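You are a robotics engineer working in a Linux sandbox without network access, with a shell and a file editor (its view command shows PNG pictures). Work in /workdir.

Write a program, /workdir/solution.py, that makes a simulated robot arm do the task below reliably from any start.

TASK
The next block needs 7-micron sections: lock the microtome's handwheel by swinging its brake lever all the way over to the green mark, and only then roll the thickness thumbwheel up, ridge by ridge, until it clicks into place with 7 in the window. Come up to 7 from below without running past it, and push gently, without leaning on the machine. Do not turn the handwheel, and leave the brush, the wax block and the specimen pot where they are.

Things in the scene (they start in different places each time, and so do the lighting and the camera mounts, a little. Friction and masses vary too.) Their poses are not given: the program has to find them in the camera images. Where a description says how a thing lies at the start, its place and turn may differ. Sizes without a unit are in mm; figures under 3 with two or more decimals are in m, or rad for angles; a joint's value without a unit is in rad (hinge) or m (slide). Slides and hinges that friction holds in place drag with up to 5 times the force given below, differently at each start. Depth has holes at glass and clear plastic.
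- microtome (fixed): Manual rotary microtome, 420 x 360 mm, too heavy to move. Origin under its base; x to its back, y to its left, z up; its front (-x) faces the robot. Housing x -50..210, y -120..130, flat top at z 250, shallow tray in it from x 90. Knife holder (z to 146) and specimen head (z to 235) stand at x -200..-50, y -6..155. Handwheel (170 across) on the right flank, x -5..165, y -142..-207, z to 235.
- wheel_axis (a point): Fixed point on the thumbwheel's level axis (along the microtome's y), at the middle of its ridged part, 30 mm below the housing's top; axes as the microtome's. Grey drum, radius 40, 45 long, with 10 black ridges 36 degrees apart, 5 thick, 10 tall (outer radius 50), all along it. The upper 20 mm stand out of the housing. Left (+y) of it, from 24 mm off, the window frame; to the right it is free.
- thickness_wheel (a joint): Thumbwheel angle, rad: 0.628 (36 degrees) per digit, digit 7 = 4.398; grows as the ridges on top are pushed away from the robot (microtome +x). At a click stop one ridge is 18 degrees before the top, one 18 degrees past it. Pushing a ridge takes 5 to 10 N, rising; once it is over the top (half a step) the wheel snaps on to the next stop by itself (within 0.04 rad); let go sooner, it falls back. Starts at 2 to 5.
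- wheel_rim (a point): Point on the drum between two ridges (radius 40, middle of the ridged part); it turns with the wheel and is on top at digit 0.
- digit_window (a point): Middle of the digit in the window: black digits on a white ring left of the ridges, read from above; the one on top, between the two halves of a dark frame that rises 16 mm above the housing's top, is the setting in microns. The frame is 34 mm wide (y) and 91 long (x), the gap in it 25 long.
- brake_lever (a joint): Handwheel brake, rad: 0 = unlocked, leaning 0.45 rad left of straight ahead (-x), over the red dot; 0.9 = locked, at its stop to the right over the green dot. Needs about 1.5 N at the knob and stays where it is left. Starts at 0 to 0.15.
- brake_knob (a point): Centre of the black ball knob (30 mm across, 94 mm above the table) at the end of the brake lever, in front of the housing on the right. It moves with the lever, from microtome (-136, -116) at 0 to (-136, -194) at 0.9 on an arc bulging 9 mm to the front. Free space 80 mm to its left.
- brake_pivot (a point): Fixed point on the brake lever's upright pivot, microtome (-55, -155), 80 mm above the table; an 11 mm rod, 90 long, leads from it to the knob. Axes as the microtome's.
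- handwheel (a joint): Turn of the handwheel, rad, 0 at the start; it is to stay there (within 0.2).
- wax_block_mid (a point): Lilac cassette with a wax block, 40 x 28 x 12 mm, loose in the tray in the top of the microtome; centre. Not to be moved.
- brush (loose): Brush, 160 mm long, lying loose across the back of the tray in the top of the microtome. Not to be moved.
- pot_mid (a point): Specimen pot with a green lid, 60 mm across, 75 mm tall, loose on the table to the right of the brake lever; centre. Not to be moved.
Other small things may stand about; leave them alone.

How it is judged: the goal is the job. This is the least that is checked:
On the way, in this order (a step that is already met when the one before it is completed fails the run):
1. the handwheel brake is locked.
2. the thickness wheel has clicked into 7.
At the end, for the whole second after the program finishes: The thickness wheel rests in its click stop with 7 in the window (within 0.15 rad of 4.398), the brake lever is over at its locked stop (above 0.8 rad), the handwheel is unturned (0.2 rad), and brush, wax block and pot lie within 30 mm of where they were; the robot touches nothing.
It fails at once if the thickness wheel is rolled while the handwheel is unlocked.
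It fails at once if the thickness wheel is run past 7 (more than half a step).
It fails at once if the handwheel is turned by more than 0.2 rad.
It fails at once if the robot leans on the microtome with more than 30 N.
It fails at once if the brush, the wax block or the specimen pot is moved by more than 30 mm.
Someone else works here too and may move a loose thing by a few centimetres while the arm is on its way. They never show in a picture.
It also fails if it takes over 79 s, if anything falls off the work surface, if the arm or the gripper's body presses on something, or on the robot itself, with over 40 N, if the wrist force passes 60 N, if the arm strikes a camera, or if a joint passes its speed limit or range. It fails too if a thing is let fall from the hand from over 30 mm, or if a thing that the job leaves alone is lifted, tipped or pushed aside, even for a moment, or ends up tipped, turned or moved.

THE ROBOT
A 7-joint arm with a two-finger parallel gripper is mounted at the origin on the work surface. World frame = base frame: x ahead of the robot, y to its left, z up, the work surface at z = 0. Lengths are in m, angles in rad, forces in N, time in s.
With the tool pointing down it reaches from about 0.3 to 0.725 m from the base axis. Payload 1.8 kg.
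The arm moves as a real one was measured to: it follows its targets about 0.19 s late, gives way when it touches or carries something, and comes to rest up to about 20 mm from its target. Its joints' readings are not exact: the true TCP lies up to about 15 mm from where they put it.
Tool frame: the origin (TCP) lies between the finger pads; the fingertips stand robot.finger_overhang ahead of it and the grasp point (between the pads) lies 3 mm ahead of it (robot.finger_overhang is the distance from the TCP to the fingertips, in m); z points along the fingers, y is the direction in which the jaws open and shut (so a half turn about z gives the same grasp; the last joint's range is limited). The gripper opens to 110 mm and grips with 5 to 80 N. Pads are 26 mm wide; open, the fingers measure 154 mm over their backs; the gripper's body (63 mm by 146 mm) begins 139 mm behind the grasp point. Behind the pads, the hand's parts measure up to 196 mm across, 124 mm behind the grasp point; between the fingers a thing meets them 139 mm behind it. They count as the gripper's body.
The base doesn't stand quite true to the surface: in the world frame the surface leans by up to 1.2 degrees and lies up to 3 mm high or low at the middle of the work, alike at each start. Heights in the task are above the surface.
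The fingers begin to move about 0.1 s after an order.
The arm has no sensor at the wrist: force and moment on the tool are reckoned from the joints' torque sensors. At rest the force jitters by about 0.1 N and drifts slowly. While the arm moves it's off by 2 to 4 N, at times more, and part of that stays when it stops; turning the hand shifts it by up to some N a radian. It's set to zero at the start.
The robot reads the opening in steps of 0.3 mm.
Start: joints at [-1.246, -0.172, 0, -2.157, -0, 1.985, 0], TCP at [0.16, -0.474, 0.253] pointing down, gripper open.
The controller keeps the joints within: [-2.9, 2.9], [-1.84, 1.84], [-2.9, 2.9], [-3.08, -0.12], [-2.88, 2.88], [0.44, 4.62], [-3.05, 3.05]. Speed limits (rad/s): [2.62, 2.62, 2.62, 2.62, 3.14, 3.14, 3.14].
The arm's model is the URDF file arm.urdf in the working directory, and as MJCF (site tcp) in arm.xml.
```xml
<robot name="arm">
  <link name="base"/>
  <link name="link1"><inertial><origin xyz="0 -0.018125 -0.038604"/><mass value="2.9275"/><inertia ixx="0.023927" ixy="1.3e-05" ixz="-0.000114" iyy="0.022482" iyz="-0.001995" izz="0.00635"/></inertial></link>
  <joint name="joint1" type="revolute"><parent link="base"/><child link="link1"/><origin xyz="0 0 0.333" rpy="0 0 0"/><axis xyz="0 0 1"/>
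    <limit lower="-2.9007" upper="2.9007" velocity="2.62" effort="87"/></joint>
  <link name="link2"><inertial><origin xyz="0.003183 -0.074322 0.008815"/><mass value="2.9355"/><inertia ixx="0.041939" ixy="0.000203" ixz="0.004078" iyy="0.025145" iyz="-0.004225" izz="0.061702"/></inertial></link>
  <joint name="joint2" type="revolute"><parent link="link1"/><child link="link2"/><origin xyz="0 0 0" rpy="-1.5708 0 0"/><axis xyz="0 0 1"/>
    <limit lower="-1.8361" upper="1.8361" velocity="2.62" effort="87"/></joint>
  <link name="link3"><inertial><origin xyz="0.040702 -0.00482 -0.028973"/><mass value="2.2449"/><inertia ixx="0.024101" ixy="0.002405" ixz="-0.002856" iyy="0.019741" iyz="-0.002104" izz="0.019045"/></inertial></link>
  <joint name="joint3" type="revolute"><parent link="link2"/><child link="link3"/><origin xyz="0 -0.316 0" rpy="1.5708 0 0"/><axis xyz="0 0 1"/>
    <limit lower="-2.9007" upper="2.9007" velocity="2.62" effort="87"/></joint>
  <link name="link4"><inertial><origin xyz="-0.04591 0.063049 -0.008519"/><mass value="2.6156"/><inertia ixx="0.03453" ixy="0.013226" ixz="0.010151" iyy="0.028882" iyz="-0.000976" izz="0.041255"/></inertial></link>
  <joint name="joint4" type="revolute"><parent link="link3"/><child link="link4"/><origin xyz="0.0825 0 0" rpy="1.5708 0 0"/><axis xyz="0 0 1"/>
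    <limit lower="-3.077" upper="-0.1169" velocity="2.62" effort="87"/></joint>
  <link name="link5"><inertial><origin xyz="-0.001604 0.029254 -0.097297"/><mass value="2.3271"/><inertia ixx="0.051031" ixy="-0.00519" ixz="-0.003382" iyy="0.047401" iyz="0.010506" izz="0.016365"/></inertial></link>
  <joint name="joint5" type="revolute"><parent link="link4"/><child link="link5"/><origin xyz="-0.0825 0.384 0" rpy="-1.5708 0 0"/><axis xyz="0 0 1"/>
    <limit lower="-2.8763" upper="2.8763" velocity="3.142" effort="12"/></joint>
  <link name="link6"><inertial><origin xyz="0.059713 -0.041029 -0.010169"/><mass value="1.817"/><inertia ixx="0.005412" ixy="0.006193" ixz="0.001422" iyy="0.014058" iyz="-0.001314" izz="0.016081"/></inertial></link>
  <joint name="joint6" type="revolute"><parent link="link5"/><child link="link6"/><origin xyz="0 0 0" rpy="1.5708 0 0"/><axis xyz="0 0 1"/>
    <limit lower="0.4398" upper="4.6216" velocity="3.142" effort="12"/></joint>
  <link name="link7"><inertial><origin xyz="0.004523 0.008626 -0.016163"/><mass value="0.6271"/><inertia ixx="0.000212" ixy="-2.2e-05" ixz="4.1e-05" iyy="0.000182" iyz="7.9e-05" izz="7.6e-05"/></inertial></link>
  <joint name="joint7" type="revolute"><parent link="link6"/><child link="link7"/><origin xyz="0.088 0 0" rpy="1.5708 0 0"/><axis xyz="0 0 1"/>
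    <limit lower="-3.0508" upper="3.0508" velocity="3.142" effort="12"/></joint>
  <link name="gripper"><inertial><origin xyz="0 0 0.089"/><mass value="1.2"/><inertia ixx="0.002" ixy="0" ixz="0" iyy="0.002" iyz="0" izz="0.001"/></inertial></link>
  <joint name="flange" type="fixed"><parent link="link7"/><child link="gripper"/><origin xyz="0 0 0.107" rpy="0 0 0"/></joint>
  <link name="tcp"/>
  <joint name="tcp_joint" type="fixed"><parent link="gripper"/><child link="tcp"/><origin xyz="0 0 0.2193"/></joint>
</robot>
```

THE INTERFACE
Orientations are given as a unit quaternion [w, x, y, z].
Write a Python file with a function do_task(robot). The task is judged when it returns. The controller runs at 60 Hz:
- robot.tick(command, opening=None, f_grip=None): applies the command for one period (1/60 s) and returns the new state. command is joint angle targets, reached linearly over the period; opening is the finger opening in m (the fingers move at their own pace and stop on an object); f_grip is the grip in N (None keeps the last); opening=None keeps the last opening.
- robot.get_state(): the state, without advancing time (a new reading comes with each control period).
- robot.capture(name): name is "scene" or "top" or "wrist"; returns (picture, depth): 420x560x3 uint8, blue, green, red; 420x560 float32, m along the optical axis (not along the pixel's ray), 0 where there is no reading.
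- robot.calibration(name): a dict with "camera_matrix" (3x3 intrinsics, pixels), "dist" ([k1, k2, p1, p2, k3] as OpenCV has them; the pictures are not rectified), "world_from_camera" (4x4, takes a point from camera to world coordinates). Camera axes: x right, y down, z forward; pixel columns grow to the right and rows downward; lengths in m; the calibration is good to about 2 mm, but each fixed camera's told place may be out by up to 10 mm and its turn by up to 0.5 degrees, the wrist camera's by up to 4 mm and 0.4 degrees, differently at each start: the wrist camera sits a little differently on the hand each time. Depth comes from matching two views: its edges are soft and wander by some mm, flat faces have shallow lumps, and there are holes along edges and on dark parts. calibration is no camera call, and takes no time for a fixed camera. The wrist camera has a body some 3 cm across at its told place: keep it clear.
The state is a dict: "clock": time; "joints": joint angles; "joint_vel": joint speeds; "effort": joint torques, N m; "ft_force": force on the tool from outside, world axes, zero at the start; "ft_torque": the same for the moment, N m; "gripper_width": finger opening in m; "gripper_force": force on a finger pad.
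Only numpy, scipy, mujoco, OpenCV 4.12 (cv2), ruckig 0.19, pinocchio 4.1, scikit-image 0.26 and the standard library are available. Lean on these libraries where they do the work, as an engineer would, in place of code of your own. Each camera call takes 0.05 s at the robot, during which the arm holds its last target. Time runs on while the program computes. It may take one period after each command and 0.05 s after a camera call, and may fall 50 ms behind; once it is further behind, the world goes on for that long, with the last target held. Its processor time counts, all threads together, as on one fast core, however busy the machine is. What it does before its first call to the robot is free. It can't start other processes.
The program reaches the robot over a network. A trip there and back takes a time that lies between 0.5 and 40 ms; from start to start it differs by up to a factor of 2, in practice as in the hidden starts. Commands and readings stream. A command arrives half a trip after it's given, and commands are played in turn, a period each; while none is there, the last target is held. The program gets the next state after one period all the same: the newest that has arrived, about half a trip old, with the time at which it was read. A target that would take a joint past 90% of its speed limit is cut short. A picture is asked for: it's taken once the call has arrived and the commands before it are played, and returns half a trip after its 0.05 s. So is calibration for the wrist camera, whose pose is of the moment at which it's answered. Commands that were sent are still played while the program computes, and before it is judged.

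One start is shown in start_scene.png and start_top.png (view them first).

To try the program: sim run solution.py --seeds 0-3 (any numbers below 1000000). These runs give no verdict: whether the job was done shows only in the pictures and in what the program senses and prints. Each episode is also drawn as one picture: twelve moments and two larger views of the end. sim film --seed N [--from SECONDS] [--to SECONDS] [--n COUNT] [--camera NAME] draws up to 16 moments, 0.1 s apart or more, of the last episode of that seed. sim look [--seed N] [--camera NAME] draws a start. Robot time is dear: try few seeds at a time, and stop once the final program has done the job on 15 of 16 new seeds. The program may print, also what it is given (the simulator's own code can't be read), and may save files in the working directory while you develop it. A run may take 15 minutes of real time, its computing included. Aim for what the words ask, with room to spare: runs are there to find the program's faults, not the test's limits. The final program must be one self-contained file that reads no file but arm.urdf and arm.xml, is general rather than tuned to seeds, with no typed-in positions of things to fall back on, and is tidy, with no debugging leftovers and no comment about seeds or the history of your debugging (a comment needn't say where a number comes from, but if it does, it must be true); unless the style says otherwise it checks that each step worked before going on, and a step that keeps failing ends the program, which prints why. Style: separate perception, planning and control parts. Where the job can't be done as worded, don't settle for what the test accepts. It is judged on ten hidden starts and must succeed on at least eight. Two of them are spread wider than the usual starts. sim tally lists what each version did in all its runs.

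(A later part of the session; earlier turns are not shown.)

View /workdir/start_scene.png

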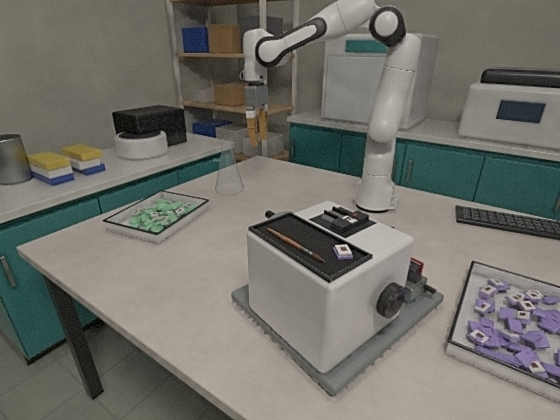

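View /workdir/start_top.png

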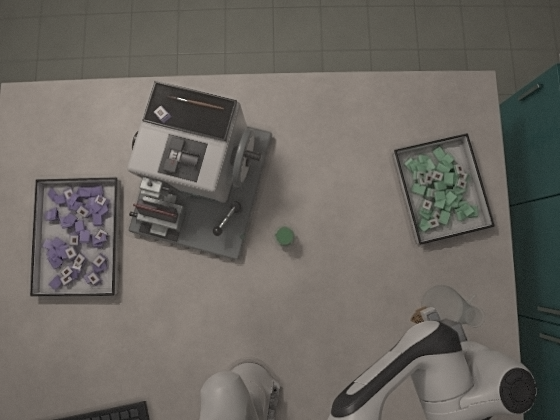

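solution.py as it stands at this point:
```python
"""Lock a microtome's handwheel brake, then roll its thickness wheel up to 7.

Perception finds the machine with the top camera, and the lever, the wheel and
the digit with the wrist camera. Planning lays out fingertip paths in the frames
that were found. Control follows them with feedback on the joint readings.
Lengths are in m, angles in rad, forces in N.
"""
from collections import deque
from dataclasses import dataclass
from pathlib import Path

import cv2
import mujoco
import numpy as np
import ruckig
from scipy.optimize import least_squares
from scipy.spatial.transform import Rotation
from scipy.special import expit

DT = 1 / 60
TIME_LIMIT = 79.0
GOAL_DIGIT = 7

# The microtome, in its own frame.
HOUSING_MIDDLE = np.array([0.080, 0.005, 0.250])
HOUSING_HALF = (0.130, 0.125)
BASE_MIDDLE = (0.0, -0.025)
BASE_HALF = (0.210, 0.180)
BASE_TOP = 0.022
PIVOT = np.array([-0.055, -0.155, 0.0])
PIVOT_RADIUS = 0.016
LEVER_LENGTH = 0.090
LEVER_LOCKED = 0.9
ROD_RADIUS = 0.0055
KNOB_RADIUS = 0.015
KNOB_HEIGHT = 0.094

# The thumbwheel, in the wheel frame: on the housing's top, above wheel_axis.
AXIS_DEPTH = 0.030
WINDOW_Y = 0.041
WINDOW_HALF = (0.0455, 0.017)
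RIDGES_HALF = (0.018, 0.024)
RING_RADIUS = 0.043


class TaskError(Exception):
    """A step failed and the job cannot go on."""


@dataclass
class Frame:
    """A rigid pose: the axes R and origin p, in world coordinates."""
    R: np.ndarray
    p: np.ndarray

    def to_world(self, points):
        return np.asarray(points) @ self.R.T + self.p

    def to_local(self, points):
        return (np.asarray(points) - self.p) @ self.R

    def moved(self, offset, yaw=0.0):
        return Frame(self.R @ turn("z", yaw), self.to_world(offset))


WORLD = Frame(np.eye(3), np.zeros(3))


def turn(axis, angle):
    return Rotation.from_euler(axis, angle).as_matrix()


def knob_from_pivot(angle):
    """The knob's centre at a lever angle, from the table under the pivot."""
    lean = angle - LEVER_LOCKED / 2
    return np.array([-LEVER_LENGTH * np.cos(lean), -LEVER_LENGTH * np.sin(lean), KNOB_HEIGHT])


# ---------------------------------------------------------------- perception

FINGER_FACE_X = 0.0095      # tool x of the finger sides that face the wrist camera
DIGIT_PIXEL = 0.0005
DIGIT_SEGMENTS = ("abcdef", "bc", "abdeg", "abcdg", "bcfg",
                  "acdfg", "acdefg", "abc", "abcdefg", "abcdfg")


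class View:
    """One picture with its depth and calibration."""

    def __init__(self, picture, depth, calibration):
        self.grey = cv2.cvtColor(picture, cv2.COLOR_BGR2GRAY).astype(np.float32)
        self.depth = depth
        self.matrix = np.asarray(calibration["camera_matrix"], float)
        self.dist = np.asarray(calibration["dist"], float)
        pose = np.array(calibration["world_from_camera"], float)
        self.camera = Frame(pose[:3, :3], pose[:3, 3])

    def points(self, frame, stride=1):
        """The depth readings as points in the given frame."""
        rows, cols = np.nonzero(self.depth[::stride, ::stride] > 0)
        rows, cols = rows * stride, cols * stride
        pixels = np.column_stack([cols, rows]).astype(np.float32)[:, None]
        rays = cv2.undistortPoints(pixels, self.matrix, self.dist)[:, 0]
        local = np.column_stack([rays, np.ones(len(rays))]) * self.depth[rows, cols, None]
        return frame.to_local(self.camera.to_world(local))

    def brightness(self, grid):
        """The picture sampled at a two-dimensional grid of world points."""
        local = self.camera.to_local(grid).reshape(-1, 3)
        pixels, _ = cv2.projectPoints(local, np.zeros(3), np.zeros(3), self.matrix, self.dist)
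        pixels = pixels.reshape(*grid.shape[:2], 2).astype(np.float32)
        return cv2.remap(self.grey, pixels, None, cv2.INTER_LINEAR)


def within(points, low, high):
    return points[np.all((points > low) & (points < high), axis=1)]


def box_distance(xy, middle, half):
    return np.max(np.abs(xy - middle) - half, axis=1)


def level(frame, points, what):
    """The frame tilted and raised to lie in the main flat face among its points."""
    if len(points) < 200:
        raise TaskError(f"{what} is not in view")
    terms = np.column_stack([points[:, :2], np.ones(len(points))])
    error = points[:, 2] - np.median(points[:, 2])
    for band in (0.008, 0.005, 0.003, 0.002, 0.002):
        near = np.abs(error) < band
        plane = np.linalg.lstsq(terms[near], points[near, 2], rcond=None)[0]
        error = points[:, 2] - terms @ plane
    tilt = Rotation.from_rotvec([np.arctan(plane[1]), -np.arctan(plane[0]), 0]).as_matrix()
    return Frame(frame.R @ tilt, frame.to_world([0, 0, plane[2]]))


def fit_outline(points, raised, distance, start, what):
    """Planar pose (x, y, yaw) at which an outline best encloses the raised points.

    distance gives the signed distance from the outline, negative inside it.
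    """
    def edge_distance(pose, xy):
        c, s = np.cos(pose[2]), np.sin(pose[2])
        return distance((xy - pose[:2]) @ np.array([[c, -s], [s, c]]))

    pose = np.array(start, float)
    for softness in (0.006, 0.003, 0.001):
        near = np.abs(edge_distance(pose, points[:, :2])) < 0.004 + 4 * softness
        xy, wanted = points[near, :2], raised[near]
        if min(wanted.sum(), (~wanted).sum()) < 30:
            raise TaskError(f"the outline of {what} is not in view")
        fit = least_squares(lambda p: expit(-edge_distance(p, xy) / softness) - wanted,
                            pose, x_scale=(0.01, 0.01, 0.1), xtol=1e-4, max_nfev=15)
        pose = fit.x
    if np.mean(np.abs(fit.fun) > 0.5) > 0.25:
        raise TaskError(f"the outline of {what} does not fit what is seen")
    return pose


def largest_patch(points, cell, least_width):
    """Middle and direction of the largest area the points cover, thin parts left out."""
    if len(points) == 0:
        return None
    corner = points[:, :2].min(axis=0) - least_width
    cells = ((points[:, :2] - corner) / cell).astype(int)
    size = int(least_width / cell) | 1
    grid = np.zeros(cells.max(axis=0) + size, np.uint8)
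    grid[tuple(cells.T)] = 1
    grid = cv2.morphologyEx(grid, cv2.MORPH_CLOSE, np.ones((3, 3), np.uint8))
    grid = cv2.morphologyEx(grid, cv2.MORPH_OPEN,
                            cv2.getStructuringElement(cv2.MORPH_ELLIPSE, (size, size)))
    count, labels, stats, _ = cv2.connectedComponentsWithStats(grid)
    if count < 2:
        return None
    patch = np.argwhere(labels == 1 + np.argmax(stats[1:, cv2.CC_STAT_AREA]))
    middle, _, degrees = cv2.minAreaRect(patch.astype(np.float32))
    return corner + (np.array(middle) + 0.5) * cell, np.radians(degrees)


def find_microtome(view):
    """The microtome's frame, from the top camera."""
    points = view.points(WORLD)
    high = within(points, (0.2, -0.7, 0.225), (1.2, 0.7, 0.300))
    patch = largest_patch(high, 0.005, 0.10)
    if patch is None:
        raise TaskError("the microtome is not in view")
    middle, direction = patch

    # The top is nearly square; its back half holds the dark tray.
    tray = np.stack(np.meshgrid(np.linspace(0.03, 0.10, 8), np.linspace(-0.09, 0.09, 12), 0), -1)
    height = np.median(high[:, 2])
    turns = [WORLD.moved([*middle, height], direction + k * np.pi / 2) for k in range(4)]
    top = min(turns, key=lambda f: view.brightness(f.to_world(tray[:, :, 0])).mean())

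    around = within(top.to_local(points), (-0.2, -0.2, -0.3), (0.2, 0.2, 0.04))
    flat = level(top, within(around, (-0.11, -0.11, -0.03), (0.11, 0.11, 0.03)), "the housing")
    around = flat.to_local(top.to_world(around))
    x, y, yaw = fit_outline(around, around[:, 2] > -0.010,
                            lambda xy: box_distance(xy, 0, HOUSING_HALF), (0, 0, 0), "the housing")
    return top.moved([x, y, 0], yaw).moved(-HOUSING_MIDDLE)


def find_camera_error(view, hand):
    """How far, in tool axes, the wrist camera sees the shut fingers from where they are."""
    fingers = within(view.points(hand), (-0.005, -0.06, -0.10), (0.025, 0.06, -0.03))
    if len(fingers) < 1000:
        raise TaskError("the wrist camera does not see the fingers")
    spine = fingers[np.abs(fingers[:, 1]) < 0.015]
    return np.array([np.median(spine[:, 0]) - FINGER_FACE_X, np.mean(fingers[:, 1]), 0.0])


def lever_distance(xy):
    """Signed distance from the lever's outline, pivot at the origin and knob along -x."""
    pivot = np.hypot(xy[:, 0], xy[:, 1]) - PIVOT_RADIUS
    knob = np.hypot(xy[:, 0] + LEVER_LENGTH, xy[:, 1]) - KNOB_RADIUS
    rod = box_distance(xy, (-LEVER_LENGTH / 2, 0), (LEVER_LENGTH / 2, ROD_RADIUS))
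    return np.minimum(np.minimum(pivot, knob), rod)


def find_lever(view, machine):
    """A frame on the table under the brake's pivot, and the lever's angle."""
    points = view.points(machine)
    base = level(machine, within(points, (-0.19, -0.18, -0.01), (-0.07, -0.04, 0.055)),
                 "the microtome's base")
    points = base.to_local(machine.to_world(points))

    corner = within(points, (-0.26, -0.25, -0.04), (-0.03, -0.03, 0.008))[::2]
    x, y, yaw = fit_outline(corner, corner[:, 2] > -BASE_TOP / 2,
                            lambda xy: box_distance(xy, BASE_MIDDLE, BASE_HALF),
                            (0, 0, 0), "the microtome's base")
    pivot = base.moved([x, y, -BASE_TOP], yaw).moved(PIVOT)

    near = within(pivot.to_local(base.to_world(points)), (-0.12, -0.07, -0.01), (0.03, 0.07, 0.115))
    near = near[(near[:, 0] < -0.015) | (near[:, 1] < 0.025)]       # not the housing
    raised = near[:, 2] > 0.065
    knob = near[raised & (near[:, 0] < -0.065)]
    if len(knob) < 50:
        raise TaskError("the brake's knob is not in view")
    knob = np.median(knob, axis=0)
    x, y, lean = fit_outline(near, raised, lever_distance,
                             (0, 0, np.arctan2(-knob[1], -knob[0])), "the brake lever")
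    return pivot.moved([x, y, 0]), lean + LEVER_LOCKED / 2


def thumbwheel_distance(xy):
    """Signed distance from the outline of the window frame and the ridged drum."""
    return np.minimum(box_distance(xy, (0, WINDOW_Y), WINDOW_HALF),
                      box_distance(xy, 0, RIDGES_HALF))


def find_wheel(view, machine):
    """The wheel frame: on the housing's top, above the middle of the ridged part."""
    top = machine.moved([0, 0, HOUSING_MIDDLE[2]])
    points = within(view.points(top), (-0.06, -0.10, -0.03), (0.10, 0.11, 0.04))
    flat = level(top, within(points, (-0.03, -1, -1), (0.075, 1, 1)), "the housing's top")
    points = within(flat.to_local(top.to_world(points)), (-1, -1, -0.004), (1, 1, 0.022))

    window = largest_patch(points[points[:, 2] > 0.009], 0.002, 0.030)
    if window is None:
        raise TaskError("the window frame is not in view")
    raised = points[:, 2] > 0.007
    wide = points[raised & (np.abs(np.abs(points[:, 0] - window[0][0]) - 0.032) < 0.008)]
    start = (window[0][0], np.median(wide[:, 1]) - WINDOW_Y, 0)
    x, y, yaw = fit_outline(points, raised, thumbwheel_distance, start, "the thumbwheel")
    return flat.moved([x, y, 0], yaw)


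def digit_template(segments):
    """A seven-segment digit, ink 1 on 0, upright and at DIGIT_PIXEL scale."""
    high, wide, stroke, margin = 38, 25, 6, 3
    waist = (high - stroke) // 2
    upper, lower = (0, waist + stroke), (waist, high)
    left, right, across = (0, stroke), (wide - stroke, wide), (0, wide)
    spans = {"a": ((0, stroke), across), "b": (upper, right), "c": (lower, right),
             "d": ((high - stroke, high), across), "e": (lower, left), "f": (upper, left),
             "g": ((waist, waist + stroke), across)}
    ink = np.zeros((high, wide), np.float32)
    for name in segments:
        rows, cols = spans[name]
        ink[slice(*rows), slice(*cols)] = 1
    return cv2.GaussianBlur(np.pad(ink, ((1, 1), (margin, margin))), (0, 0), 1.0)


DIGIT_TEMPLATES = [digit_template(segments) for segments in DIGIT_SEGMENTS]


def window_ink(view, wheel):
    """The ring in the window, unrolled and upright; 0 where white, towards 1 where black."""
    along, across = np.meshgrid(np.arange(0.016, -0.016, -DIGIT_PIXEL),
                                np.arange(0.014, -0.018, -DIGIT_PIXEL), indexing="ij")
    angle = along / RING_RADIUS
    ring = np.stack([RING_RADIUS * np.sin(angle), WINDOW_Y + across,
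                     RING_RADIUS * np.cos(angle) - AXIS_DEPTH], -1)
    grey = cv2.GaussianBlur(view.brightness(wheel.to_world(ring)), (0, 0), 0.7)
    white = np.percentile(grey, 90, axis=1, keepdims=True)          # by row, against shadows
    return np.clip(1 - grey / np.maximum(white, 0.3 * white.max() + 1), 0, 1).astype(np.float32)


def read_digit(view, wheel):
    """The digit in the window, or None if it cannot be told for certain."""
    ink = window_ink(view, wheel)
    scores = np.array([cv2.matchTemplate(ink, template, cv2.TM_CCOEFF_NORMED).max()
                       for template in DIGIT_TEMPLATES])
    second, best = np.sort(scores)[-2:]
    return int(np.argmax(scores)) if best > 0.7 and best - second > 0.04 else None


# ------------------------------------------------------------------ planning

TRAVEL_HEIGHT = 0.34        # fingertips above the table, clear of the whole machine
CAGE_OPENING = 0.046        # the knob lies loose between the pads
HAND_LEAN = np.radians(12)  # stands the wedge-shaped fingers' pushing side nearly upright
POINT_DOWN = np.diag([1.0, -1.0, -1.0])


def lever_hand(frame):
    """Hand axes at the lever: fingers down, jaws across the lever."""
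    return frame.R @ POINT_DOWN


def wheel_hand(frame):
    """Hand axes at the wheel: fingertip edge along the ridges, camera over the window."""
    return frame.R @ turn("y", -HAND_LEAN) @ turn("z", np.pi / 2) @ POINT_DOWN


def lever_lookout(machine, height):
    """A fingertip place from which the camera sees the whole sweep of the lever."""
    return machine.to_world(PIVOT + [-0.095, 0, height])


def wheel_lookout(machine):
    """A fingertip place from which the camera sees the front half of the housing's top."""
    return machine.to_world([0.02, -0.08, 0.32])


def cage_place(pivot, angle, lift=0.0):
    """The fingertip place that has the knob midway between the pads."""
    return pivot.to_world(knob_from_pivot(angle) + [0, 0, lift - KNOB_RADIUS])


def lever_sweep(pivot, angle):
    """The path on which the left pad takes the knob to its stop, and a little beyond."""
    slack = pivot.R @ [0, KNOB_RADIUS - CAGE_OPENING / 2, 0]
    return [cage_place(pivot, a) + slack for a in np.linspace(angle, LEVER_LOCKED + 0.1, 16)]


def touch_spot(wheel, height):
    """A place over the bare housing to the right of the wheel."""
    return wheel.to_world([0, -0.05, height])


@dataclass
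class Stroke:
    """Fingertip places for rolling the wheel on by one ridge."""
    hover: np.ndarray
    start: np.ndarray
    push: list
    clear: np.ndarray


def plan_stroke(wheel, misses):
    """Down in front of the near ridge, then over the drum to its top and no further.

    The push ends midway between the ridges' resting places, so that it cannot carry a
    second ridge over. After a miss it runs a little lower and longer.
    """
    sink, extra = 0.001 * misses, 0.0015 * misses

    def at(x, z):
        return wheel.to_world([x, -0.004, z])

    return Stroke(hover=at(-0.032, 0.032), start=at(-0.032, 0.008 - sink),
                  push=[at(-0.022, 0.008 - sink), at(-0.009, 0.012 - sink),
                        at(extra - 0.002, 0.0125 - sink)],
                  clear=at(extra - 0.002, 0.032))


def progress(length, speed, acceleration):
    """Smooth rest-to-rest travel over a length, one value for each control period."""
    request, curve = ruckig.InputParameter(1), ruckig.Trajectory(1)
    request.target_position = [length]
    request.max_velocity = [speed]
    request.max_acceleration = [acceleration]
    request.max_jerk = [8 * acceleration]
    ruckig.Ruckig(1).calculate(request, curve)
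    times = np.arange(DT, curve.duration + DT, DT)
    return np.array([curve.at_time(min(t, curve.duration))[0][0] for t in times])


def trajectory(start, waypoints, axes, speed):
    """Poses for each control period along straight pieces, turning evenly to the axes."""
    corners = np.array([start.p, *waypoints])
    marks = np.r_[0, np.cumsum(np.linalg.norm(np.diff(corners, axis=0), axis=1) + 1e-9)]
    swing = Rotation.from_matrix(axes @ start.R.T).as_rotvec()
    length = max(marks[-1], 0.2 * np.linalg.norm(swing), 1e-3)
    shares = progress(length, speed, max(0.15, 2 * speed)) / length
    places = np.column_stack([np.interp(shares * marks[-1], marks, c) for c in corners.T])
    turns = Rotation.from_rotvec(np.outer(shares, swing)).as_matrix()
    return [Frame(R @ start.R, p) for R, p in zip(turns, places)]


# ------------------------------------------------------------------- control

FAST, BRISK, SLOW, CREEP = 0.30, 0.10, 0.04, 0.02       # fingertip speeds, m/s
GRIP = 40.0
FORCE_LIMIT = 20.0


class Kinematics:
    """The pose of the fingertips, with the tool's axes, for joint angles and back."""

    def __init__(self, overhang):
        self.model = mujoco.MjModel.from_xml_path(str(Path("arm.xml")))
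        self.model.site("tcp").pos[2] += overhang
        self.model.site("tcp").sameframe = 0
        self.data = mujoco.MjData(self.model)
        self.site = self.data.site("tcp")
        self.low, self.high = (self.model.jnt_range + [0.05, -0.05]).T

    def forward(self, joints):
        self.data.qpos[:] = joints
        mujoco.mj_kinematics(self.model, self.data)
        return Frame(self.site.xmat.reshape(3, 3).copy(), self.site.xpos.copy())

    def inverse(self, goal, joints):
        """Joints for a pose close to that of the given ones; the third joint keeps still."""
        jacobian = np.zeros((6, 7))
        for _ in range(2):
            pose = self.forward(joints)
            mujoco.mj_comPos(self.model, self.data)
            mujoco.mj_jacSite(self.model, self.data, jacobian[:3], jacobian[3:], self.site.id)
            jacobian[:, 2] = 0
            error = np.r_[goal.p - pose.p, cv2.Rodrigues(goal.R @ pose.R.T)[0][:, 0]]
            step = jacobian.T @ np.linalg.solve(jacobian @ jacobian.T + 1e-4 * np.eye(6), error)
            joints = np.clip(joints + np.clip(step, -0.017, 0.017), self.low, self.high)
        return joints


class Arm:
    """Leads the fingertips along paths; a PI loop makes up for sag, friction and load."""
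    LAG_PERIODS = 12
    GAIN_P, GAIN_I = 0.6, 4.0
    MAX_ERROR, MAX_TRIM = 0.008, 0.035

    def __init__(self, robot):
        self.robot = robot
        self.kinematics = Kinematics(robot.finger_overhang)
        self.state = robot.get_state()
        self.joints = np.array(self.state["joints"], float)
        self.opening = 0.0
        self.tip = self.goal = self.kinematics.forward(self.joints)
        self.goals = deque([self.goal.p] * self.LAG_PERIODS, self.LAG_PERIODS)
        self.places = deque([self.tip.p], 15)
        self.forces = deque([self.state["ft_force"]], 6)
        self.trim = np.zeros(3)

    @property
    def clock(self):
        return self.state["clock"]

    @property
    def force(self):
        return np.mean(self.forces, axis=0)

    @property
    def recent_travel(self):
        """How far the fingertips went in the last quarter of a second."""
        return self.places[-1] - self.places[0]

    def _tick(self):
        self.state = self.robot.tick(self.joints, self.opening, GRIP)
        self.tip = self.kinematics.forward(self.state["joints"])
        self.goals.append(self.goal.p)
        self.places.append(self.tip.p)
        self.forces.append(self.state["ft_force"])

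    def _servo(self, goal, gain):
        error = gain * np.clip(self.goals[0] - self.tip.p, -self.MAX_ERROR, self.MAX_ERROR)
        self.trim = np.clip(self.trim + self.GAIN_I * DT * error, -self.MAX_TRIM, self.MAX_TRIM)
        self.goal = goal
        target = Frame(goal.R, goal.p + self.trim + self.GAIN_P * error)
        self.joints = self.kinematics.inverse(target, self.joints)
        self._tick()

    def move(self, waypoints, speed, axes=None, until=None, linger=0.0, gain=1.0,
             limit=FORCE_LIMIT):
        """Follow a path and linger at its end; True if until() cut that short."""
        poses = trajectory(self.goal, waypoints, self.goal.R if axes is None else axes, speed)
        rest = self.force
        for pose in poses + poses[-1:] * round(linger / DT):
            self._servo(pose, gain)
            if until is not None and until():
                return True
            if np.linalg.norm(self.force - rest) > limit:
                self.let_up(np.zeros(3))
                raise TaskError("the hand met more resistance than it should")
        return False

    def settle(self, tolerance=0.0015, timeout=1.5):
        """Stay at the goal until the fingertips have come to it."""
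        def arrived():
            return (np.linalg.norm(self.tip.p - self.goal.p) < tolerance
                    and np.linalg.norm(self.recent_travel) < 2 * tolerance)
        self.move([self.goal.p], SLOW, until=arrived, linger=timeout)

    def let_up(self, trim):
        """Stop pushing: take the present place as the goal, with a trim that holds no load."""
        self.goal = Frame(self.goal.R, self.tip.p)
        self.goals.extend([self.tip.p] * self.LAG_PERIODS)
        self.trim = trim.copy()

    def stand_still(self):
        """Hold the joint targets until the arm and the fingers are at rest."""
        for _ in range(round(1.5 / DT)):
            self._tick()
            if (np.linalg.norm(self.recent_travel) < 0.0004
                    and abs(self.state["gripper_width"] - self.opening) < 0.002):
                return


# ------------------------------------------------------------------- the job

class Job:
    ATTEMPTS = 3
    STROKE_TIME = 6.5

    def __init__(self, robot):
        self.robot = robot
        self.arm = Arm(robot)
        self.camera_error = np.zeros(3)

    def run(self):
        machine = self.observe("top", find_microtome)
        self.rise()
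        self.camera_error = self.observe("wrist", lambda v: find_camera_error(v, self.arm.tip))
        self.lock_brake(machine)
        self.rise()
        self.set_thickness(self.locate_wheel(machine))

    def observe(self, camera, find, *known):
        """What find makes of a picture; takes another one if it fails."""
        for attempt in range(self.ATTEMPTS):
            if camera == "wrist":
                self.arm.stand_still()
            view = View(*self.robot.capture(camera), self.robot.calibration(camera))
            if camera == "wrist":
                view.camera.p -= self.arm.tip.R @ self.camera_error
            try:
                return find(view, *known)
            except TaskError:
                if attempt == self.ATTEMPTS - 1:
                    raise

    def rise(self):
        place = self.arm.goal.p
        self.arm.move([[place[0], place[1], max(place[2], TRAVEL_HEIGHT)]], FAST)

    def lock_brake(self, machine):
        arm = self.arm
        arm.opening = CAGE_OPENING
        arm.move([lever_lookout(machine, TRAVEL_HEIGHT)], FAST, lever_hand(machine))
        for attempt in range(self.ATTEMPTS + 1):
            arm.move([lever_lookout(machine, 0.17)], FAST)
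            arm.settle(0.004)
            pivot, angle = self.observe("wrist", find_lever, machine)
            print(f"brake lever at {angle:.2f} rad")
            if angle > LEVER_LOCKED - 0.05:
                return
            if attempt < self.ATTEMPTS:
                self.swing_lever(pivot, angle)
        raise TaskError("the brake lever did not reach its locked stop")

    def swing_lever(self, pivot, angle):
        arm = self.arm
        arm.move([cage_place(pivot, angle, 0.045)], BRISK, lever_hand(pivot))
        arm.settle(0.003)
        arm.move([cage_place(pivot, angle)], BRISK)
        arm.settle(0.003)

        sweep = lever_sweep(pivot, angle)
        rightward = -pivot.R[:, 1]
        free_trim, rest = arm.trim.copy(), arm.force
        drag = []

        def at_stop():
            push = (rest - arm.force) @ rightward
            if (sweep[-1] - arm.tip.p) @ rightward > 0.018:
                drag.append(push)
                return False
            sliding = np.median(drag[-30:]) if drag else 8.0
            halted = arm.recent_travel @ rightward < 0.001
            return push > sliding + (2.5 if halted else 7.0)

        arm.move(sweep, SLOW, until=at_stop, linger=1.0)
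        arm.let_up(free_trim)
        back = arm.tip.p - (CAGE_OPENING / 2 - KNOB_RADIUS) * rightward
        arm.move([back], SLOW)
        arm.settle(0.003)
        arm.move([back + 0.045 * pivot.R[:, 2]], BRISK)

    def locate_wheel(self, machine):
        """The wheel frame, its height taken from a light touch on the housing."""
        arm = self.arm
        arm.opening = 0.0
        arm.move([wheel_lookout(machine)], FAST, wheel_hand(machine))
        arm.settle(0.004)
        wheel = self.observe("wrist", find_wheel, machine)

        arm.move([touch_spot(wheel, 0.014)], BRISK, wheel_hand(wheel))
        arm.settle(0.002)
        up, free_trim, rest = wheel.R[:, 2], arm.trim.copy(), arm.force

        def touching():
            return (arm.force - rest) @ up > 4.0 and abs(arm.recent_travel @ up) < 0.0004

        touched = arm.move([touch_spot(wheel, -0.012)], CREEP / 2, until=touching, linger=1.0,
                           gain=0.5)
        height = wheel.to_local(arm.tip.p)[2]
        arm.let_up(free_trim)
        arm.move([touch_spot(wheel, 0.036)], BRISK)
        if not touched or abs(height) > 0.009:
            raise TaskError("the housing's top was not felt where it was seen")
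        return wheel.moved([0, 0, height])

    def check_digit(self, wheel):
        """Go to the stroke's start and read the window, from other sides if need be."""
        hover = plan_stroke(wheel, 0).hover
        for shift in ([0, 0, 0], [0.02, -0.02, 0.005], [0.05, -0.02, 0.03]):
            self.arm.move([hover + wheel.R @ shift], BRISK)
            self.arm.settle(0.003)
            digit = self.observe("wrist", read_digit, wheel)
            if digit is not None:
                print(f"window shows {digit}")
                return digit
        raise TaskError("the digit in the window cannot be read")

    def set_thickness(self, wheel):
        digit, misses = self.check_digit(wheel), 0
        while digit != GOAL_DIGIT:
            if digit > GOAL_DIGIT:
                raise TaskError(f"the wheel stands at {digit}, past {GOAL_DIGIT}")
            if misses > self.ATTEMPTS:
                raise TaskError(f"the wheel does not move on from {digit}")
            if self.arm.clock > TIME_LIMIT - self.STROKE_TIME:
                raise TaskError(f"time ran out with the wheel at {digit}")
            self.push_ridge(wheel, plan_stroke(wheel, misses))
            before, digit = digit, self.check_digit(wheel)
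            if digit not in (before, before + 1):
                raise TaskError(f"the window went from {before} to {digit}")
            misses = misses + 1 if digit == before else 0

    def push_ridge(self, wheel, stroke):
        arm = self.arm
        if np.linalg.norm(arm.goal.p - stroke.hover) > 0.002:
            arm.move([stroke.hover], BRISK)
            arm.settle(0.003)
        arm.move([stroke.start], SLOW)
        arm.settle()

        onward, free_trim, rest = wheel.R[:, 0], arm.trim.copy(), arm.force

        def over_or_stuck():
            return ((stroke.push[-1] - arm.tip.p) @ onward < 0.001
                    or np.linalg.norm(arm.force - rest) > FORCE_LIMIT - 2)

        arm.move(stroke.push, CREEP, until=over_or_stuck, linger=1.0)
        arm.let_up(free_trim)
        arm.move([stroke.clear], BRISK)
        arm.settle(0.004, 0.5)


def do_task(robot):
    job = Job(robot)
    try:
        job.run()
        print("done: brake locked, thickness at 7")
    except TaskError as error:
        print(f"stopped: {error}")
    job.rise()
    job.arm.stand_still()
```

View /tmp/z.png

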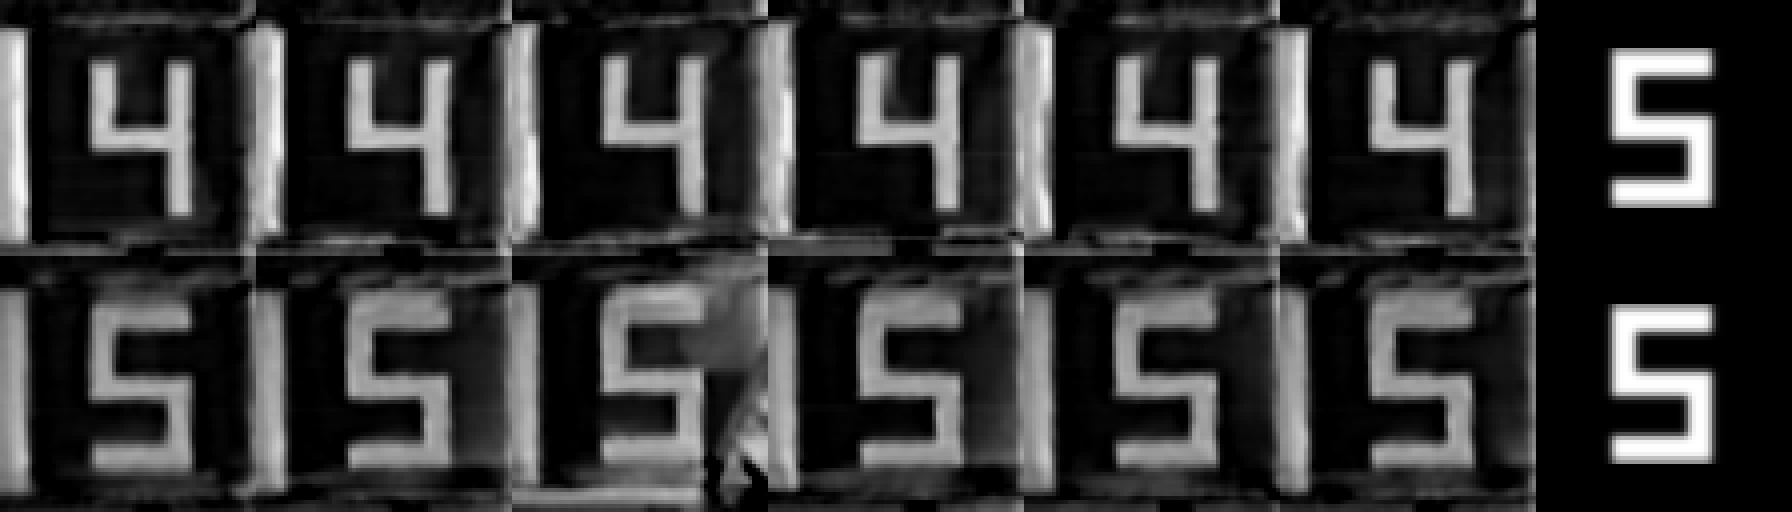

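```bash
cd /workdir; python3 - <<'E'
s=open('solution.py').read()
s=s.replace('''def fit_outline(points, raised, distance, start, what):
    """Planar pose (x, y, yaw) at which an outline best encloses the raised points.

    distance gives the signed distance from the outline, negative inside it.
    """''','''def fit_outline(points, raised, distance, start, what, reach=0.006):
    """Planar pose (x, y, yaw) at which an outline best encloses the raised points.

    distance gives the signed distance from the outline, negative inside it. The edge is
    at first blurred over reach, so that a start a few times as far off is drawn in.
    """''')
s=s.replace("for softness in (0.006, 0.003, 0.001):","for softness in np.geomspace(reach, 0.001, 3):")
s=s.replace('''(0, 0, 0), "the microtome's base")''','''(0, 0, 0), "the microtome's base", reach=0.015)''')
s=s.replace("(-0.26, -0.25, -0.04), (-0.03, -0.03, 0.008))[::2]","(-0.29, -0.28, -0.05), (-0.03, -0.05, 0.008))[::2]")
s=s.replace('''        arm.move([lever_lookout(machine, TRAVEL_HEIGHT)], FAST, lever_hand(machine))
''','''        arm.move([lever_lookout(machine, TRAVEL_HEIGHT)], FAST, lever_hand(machine))
        machine = self.observe("wrist", find_lever, machine)[0].moved(-PIVOT)
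''')
s=s.replace('''            if angle > LEVER_LOCKED - 0.05:
                return
''','''            if angle > LEVER_LOCKED - 0.05:
                return pivot.moved(-PIVOT)
''')
s=s.replace("        self.lock_brake(machine)\n","        machine = self.lock_brake(machine)\n")
s=s.replace('''    def lock_brake(self, machine):
''','''    def lock_brake(self, machine):
        """Lock the brake and see that it is; returns the machine's frame as seen close up."""
''')
open('solution.py','w').write(s)
E
cat > dev/tp2.py <<'E'
import sys;sys.path.insert(0,'/workdir')
from solution import *
import glob,pickle,time
np.set_printoptions(precision=4,suppress=True,linewidth=150)
rng=np.random.default_rng(0)
for f in sorted(glob.glob('data/p1*')):
    o=pickle.load(open(f,'rb'));m=find_microtome(View(*o['top'][0],o['top'][1]))
    c=o['caps'][0];v=View(*c[1],c[2]);p,a=find_lever(v,m);M=p.moved(-PIVOT)
    P=v.points(M);print('table',np.median(within(P,(-.3,-.3,-.05),(-.22,-.1,.01))[:,2]),'top',np.median(within(P,(-.03,-.1,.22),(.05,-.08,.28))[:,2]))
    c=o['caps'][1];P=View(*c[1],c[2]).points(M);print('knob',np.percentile(within(P,(-.16,-.15,.07),(-.12,-.1,.13))[:,2],98))
    c=o['caps'][2];print('wheel',M.to_local(find_wheel(View(*c[1],c[2]),M).p))
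    out=[]
    for i in range(25):
        try:
            p,a=find_lever(v,M.moved(rng.uniform(-1,1,3)*[.04,.04,.02],rng.uniform(-.07,.07)));out.append(np.r_[M.to_local(p.p),a])
        except TaskError as e:print(e)
    print(np.ptp(out,axis=0))
E
OMP_NUM_THREADS=1 python3 dev/tp2.py
cat > dev/fake.py <<'E'
import sys;sys.path.insert(0,'/workdir')
from solution import *
import solution
exec(open('/workdir/dev/plot.py').read())
np.set_printoptions(precision=2,suppress=True,linewidth=150)
class Fake:
    finger_overhang=.022
    def __init__(s,W,delay,F,mu,fr=1):
        x=open('arm.xml').read()
        x=x.replace('<site name="tcp" pos="0 0 0.2193"/>',f'<site name="tcp" pos="0 0 0.2193"/><geom type="mesh" mesh="f" friction="{mu}" priority="1" solref=".005 1"/>')
        v=' '.join(f'{a*.009} {b*w} {z}' for z,w in((.2413,.002),(.2213,.0115),(.16,.033)) for a in(-1,1) for b in(-1,1))
        rid=''.join(f'<geom type="box" size=".0025 .0225 .005" pos="{.045*np.sin(a)} 0 {.045*np.cos(a)}" euler="0 {a} 0" contype="0"/>' for a in np.radians(np.arange(18,360,36)))
        yaw=np.arctan2(W.R[1,0],W.R[0,0])
        x=x.replace('</worldbody>',f'<body pos="{W.p[0]} {W.p[1]} {W.p[2]}" euler="0 0 {yaw}"><geom type="box" size=".07 .1 .01" pos="0 0 -.01" contype="0"/><body pos="0 0 -.03"><joint axis="0 1 0" damping=".015" armature=".0003"/><geom type="cylinder" size=".04 .0225" euler="1.5708 0 0" contype="0"/>{rid}</body></body></worldbody><asset><mesh name="f" vertex="{v}"/></asset>')
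        s.M=M=mujoco.MjModel.from_xml_string(x);M.opt.timestep=1/960;M.opt.gravity[:]=0;M.opt.integrator=3;M.opt.cone=1
        M.dof_solimp[:,:2]=.9999;M.dof_solref[:,0]=.005
        M.dof_frictionloss[:7]=np.array([.5,1.27,.34,.92,.9,.94,.98])*fr;M.dof_damping[:7]=np.array([4,6,5,5,3,2,1.])*1.08
        s.D=mujoco.MjData(M);K=Kinematics(.022);q=np.array([0,0,0,-1.8,0,1.8,-1.5])
        for i in range(200):q=K.inverse(Frame(wheel_hand(W),W.to_world([0,-.05,.06])),q)
        s.D.qpos[:7]=q;s.buf=deque([q]*delay);s.F=F;s.f=np.zeros(3);s.log=[];s.W=W;s.last=q;s.n=np.zeros(3);s.rng=np.random.default_rng(0)
    def get_state(s): return dict(clock=s.D.time,joints=s.D.qpos[:7].copy(),ft_force=s.f+s.n,gripper_width=0)
    def tick(s,q,w,g):
        M,D=s.M,s.D;s.buf.append(q.copy());q1=s.buf.popleft();J=np.zeros((6,8));f=np.zeros(3)
        for i in range(16):
            q=s.last+(q1-s.last)*(i+1)/16
            mujoco.mj_step1(M,D);mujoco.mj_jac(M,D,J[:3],J[3:],D.site_xpos[0]-D.site_xmat[0][2::3]*.174,8);j=J[:,:7]
            e=q-D.qpos[:7]
            D.qfrc_applied[:7]=np.array([40,30,50,25,35,25,10.])*e+j.T@(np.r_[[437]*3,[40]*3]*(j@e)-np.r_[[38]*3,[4.7]*3]*(j@D.qvel[:7]))-3.9*j[2]+D.qfrc_bias[:7]
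            a=(D.qpos[7]+.314)%.628-.314;D.qfrc_applied[7]=-s.F*.047*(.5*np.tanh(a/.02)+.5*a/.314)
            mujoco.mj_step2(M,D);mujoco.mj_rnePostConstraint(M,D);f+=D.cfrc_ext[8,3:]/16
        s.last=q1;s.f=f;s.n=.9*s.n+.4*s.rng.normal(size=3)
        tip=D.site_xpos[0]+.022*D.site_xmat[0][2::3]
        s.log.append(np.r_[D.time,s.W.to_local(tip)*1e3,s.W.to_local(s.job.arm.goal.p)*1e3,f@s.W.R,D.qpos[7]/.628])
        return s.get_state()
def trial(delay,F,mu,err=(0,0,0),fr=1,show=False,x=.6):
    W=WORLD.moved([x,-.05,.25],.3);r=Fake(W,delay,F,mu,fr);j=Job(r);r.job=j
    We=W.moved(np.array(err)*1e-3)
    j.observe=lambda cam,fn,*a:(j.arm.stand_still(),We if fn is find_wheel else 4+int(round(r.D.qpos[7]/.628)))[1]
    solution.print=lambda *a:None
    try:
        w=j.locate_wheel(W.moved([-.02,.03,-.25]));z=W.to_local(w.p)[2]*1e3;t0=r.D.time;j.set_thickness(We);msg='ok'
    except TaskError as e: msg=str(e);z=t0=0
    L=np.array(r.log);print(delay,F,mu,err,fr,msg,'touch %.1f t0 %.1f T %.1f'%(z,t0,L[-1,0]),'Fmax',abs(L[:,7:10]).max(0),'wheel max %.2f'%L[:,10].max())
    if show: t=L[:,0];plot([('x',t,L[:,[4,1]]),('y',t,L[:,[5,2]]),('z',t,np.minimum(L[:,[6,3]],40)),('F',t,L[:,7:10]),('w',t,L[:,10])],H=260)
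if __name__=='__main__':
    trial(5,10,1,show=True)
    for a in[(8,10,.4),(4,13,.3),(5,10,1,(4,0,0)),(5,10,1,(-4,0,0)),(5,10,.5,(0,0,3)),(5,10,1,(0,0,-3)),(8,10,1,(0,0,0),1.5),(8,10,1,(0,0,0),.4)]:trial(*a)
E
OMP_NUM_THREADS=1 python3 dev/fake.py
```

View /tmp/p.png

```text
table -0.01196582115027042 top 0.23754003186083023
knob 0.0976110535901253
wheel [ 0.03   -0.0331  0.2423]
[0.0002 0.0002 0.0004 0.0115]
table -0.01197021273339042 top 0.23774256935530497
knob 0.09719027976877823
wheel [ 0.0238 -0.0345  0.2404]
[0.0003 0.0002 0.0006 0.017 ]
5 10 1 (0, 0, 0) 1 ok touch 0.4 t0 5.3 T 26.7 Fmax [ 9.76  6.05 12.83] wheel max 3.08
8 10 0.4 (0, 0, 0) 1 ok touch 0.4 t0 6.8 T 33.3 Fmax [9.75 2.48 8.82] wheel max 3.10
4 13 0.3 (0, 0, 0) 1 ok touch 0.4 t0 5.2 T 26.6 Fmax [12.25  4.96 20.93] wheel max 3.07
5 10 1 (4, 0, 0) 1 ok touch 0.4 t0 5.2 T 26.2 Fmax [ 9.79  5.52 10.96] wheel max 3.07
5 10 1 (-4, 0, 0) 1 ok touch 0.4 t0 5.2 T 49.3 Fmax [ 9.63  6.39 17.82] wheel max 3.05
5 10 0.5 (0, 0, 3) 1 ok touch 0.4 t0 5.5 T 27.0 Fmax [9.66 2.74 7.05] wheel max 3.13
5 10 1 (0, 0, -3) 1 ok touch 0.4 t0 5.0 T 26.5 Fmax [10.99  4.98 15.29] wheel max 3.02
8 10 1 (0, 0, 0) 1.5 ok touch 0.4 t0 7.1 T 36.4 Fmax [ 9.98  8.24 25.37] wheel max 3.13
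8 10 1 (0, 0, 0) 0.4 ok touch 0.4 t0 5.7 T 29.5 Fmax [9.54 2.26 7.17] wheel max 3.13
```

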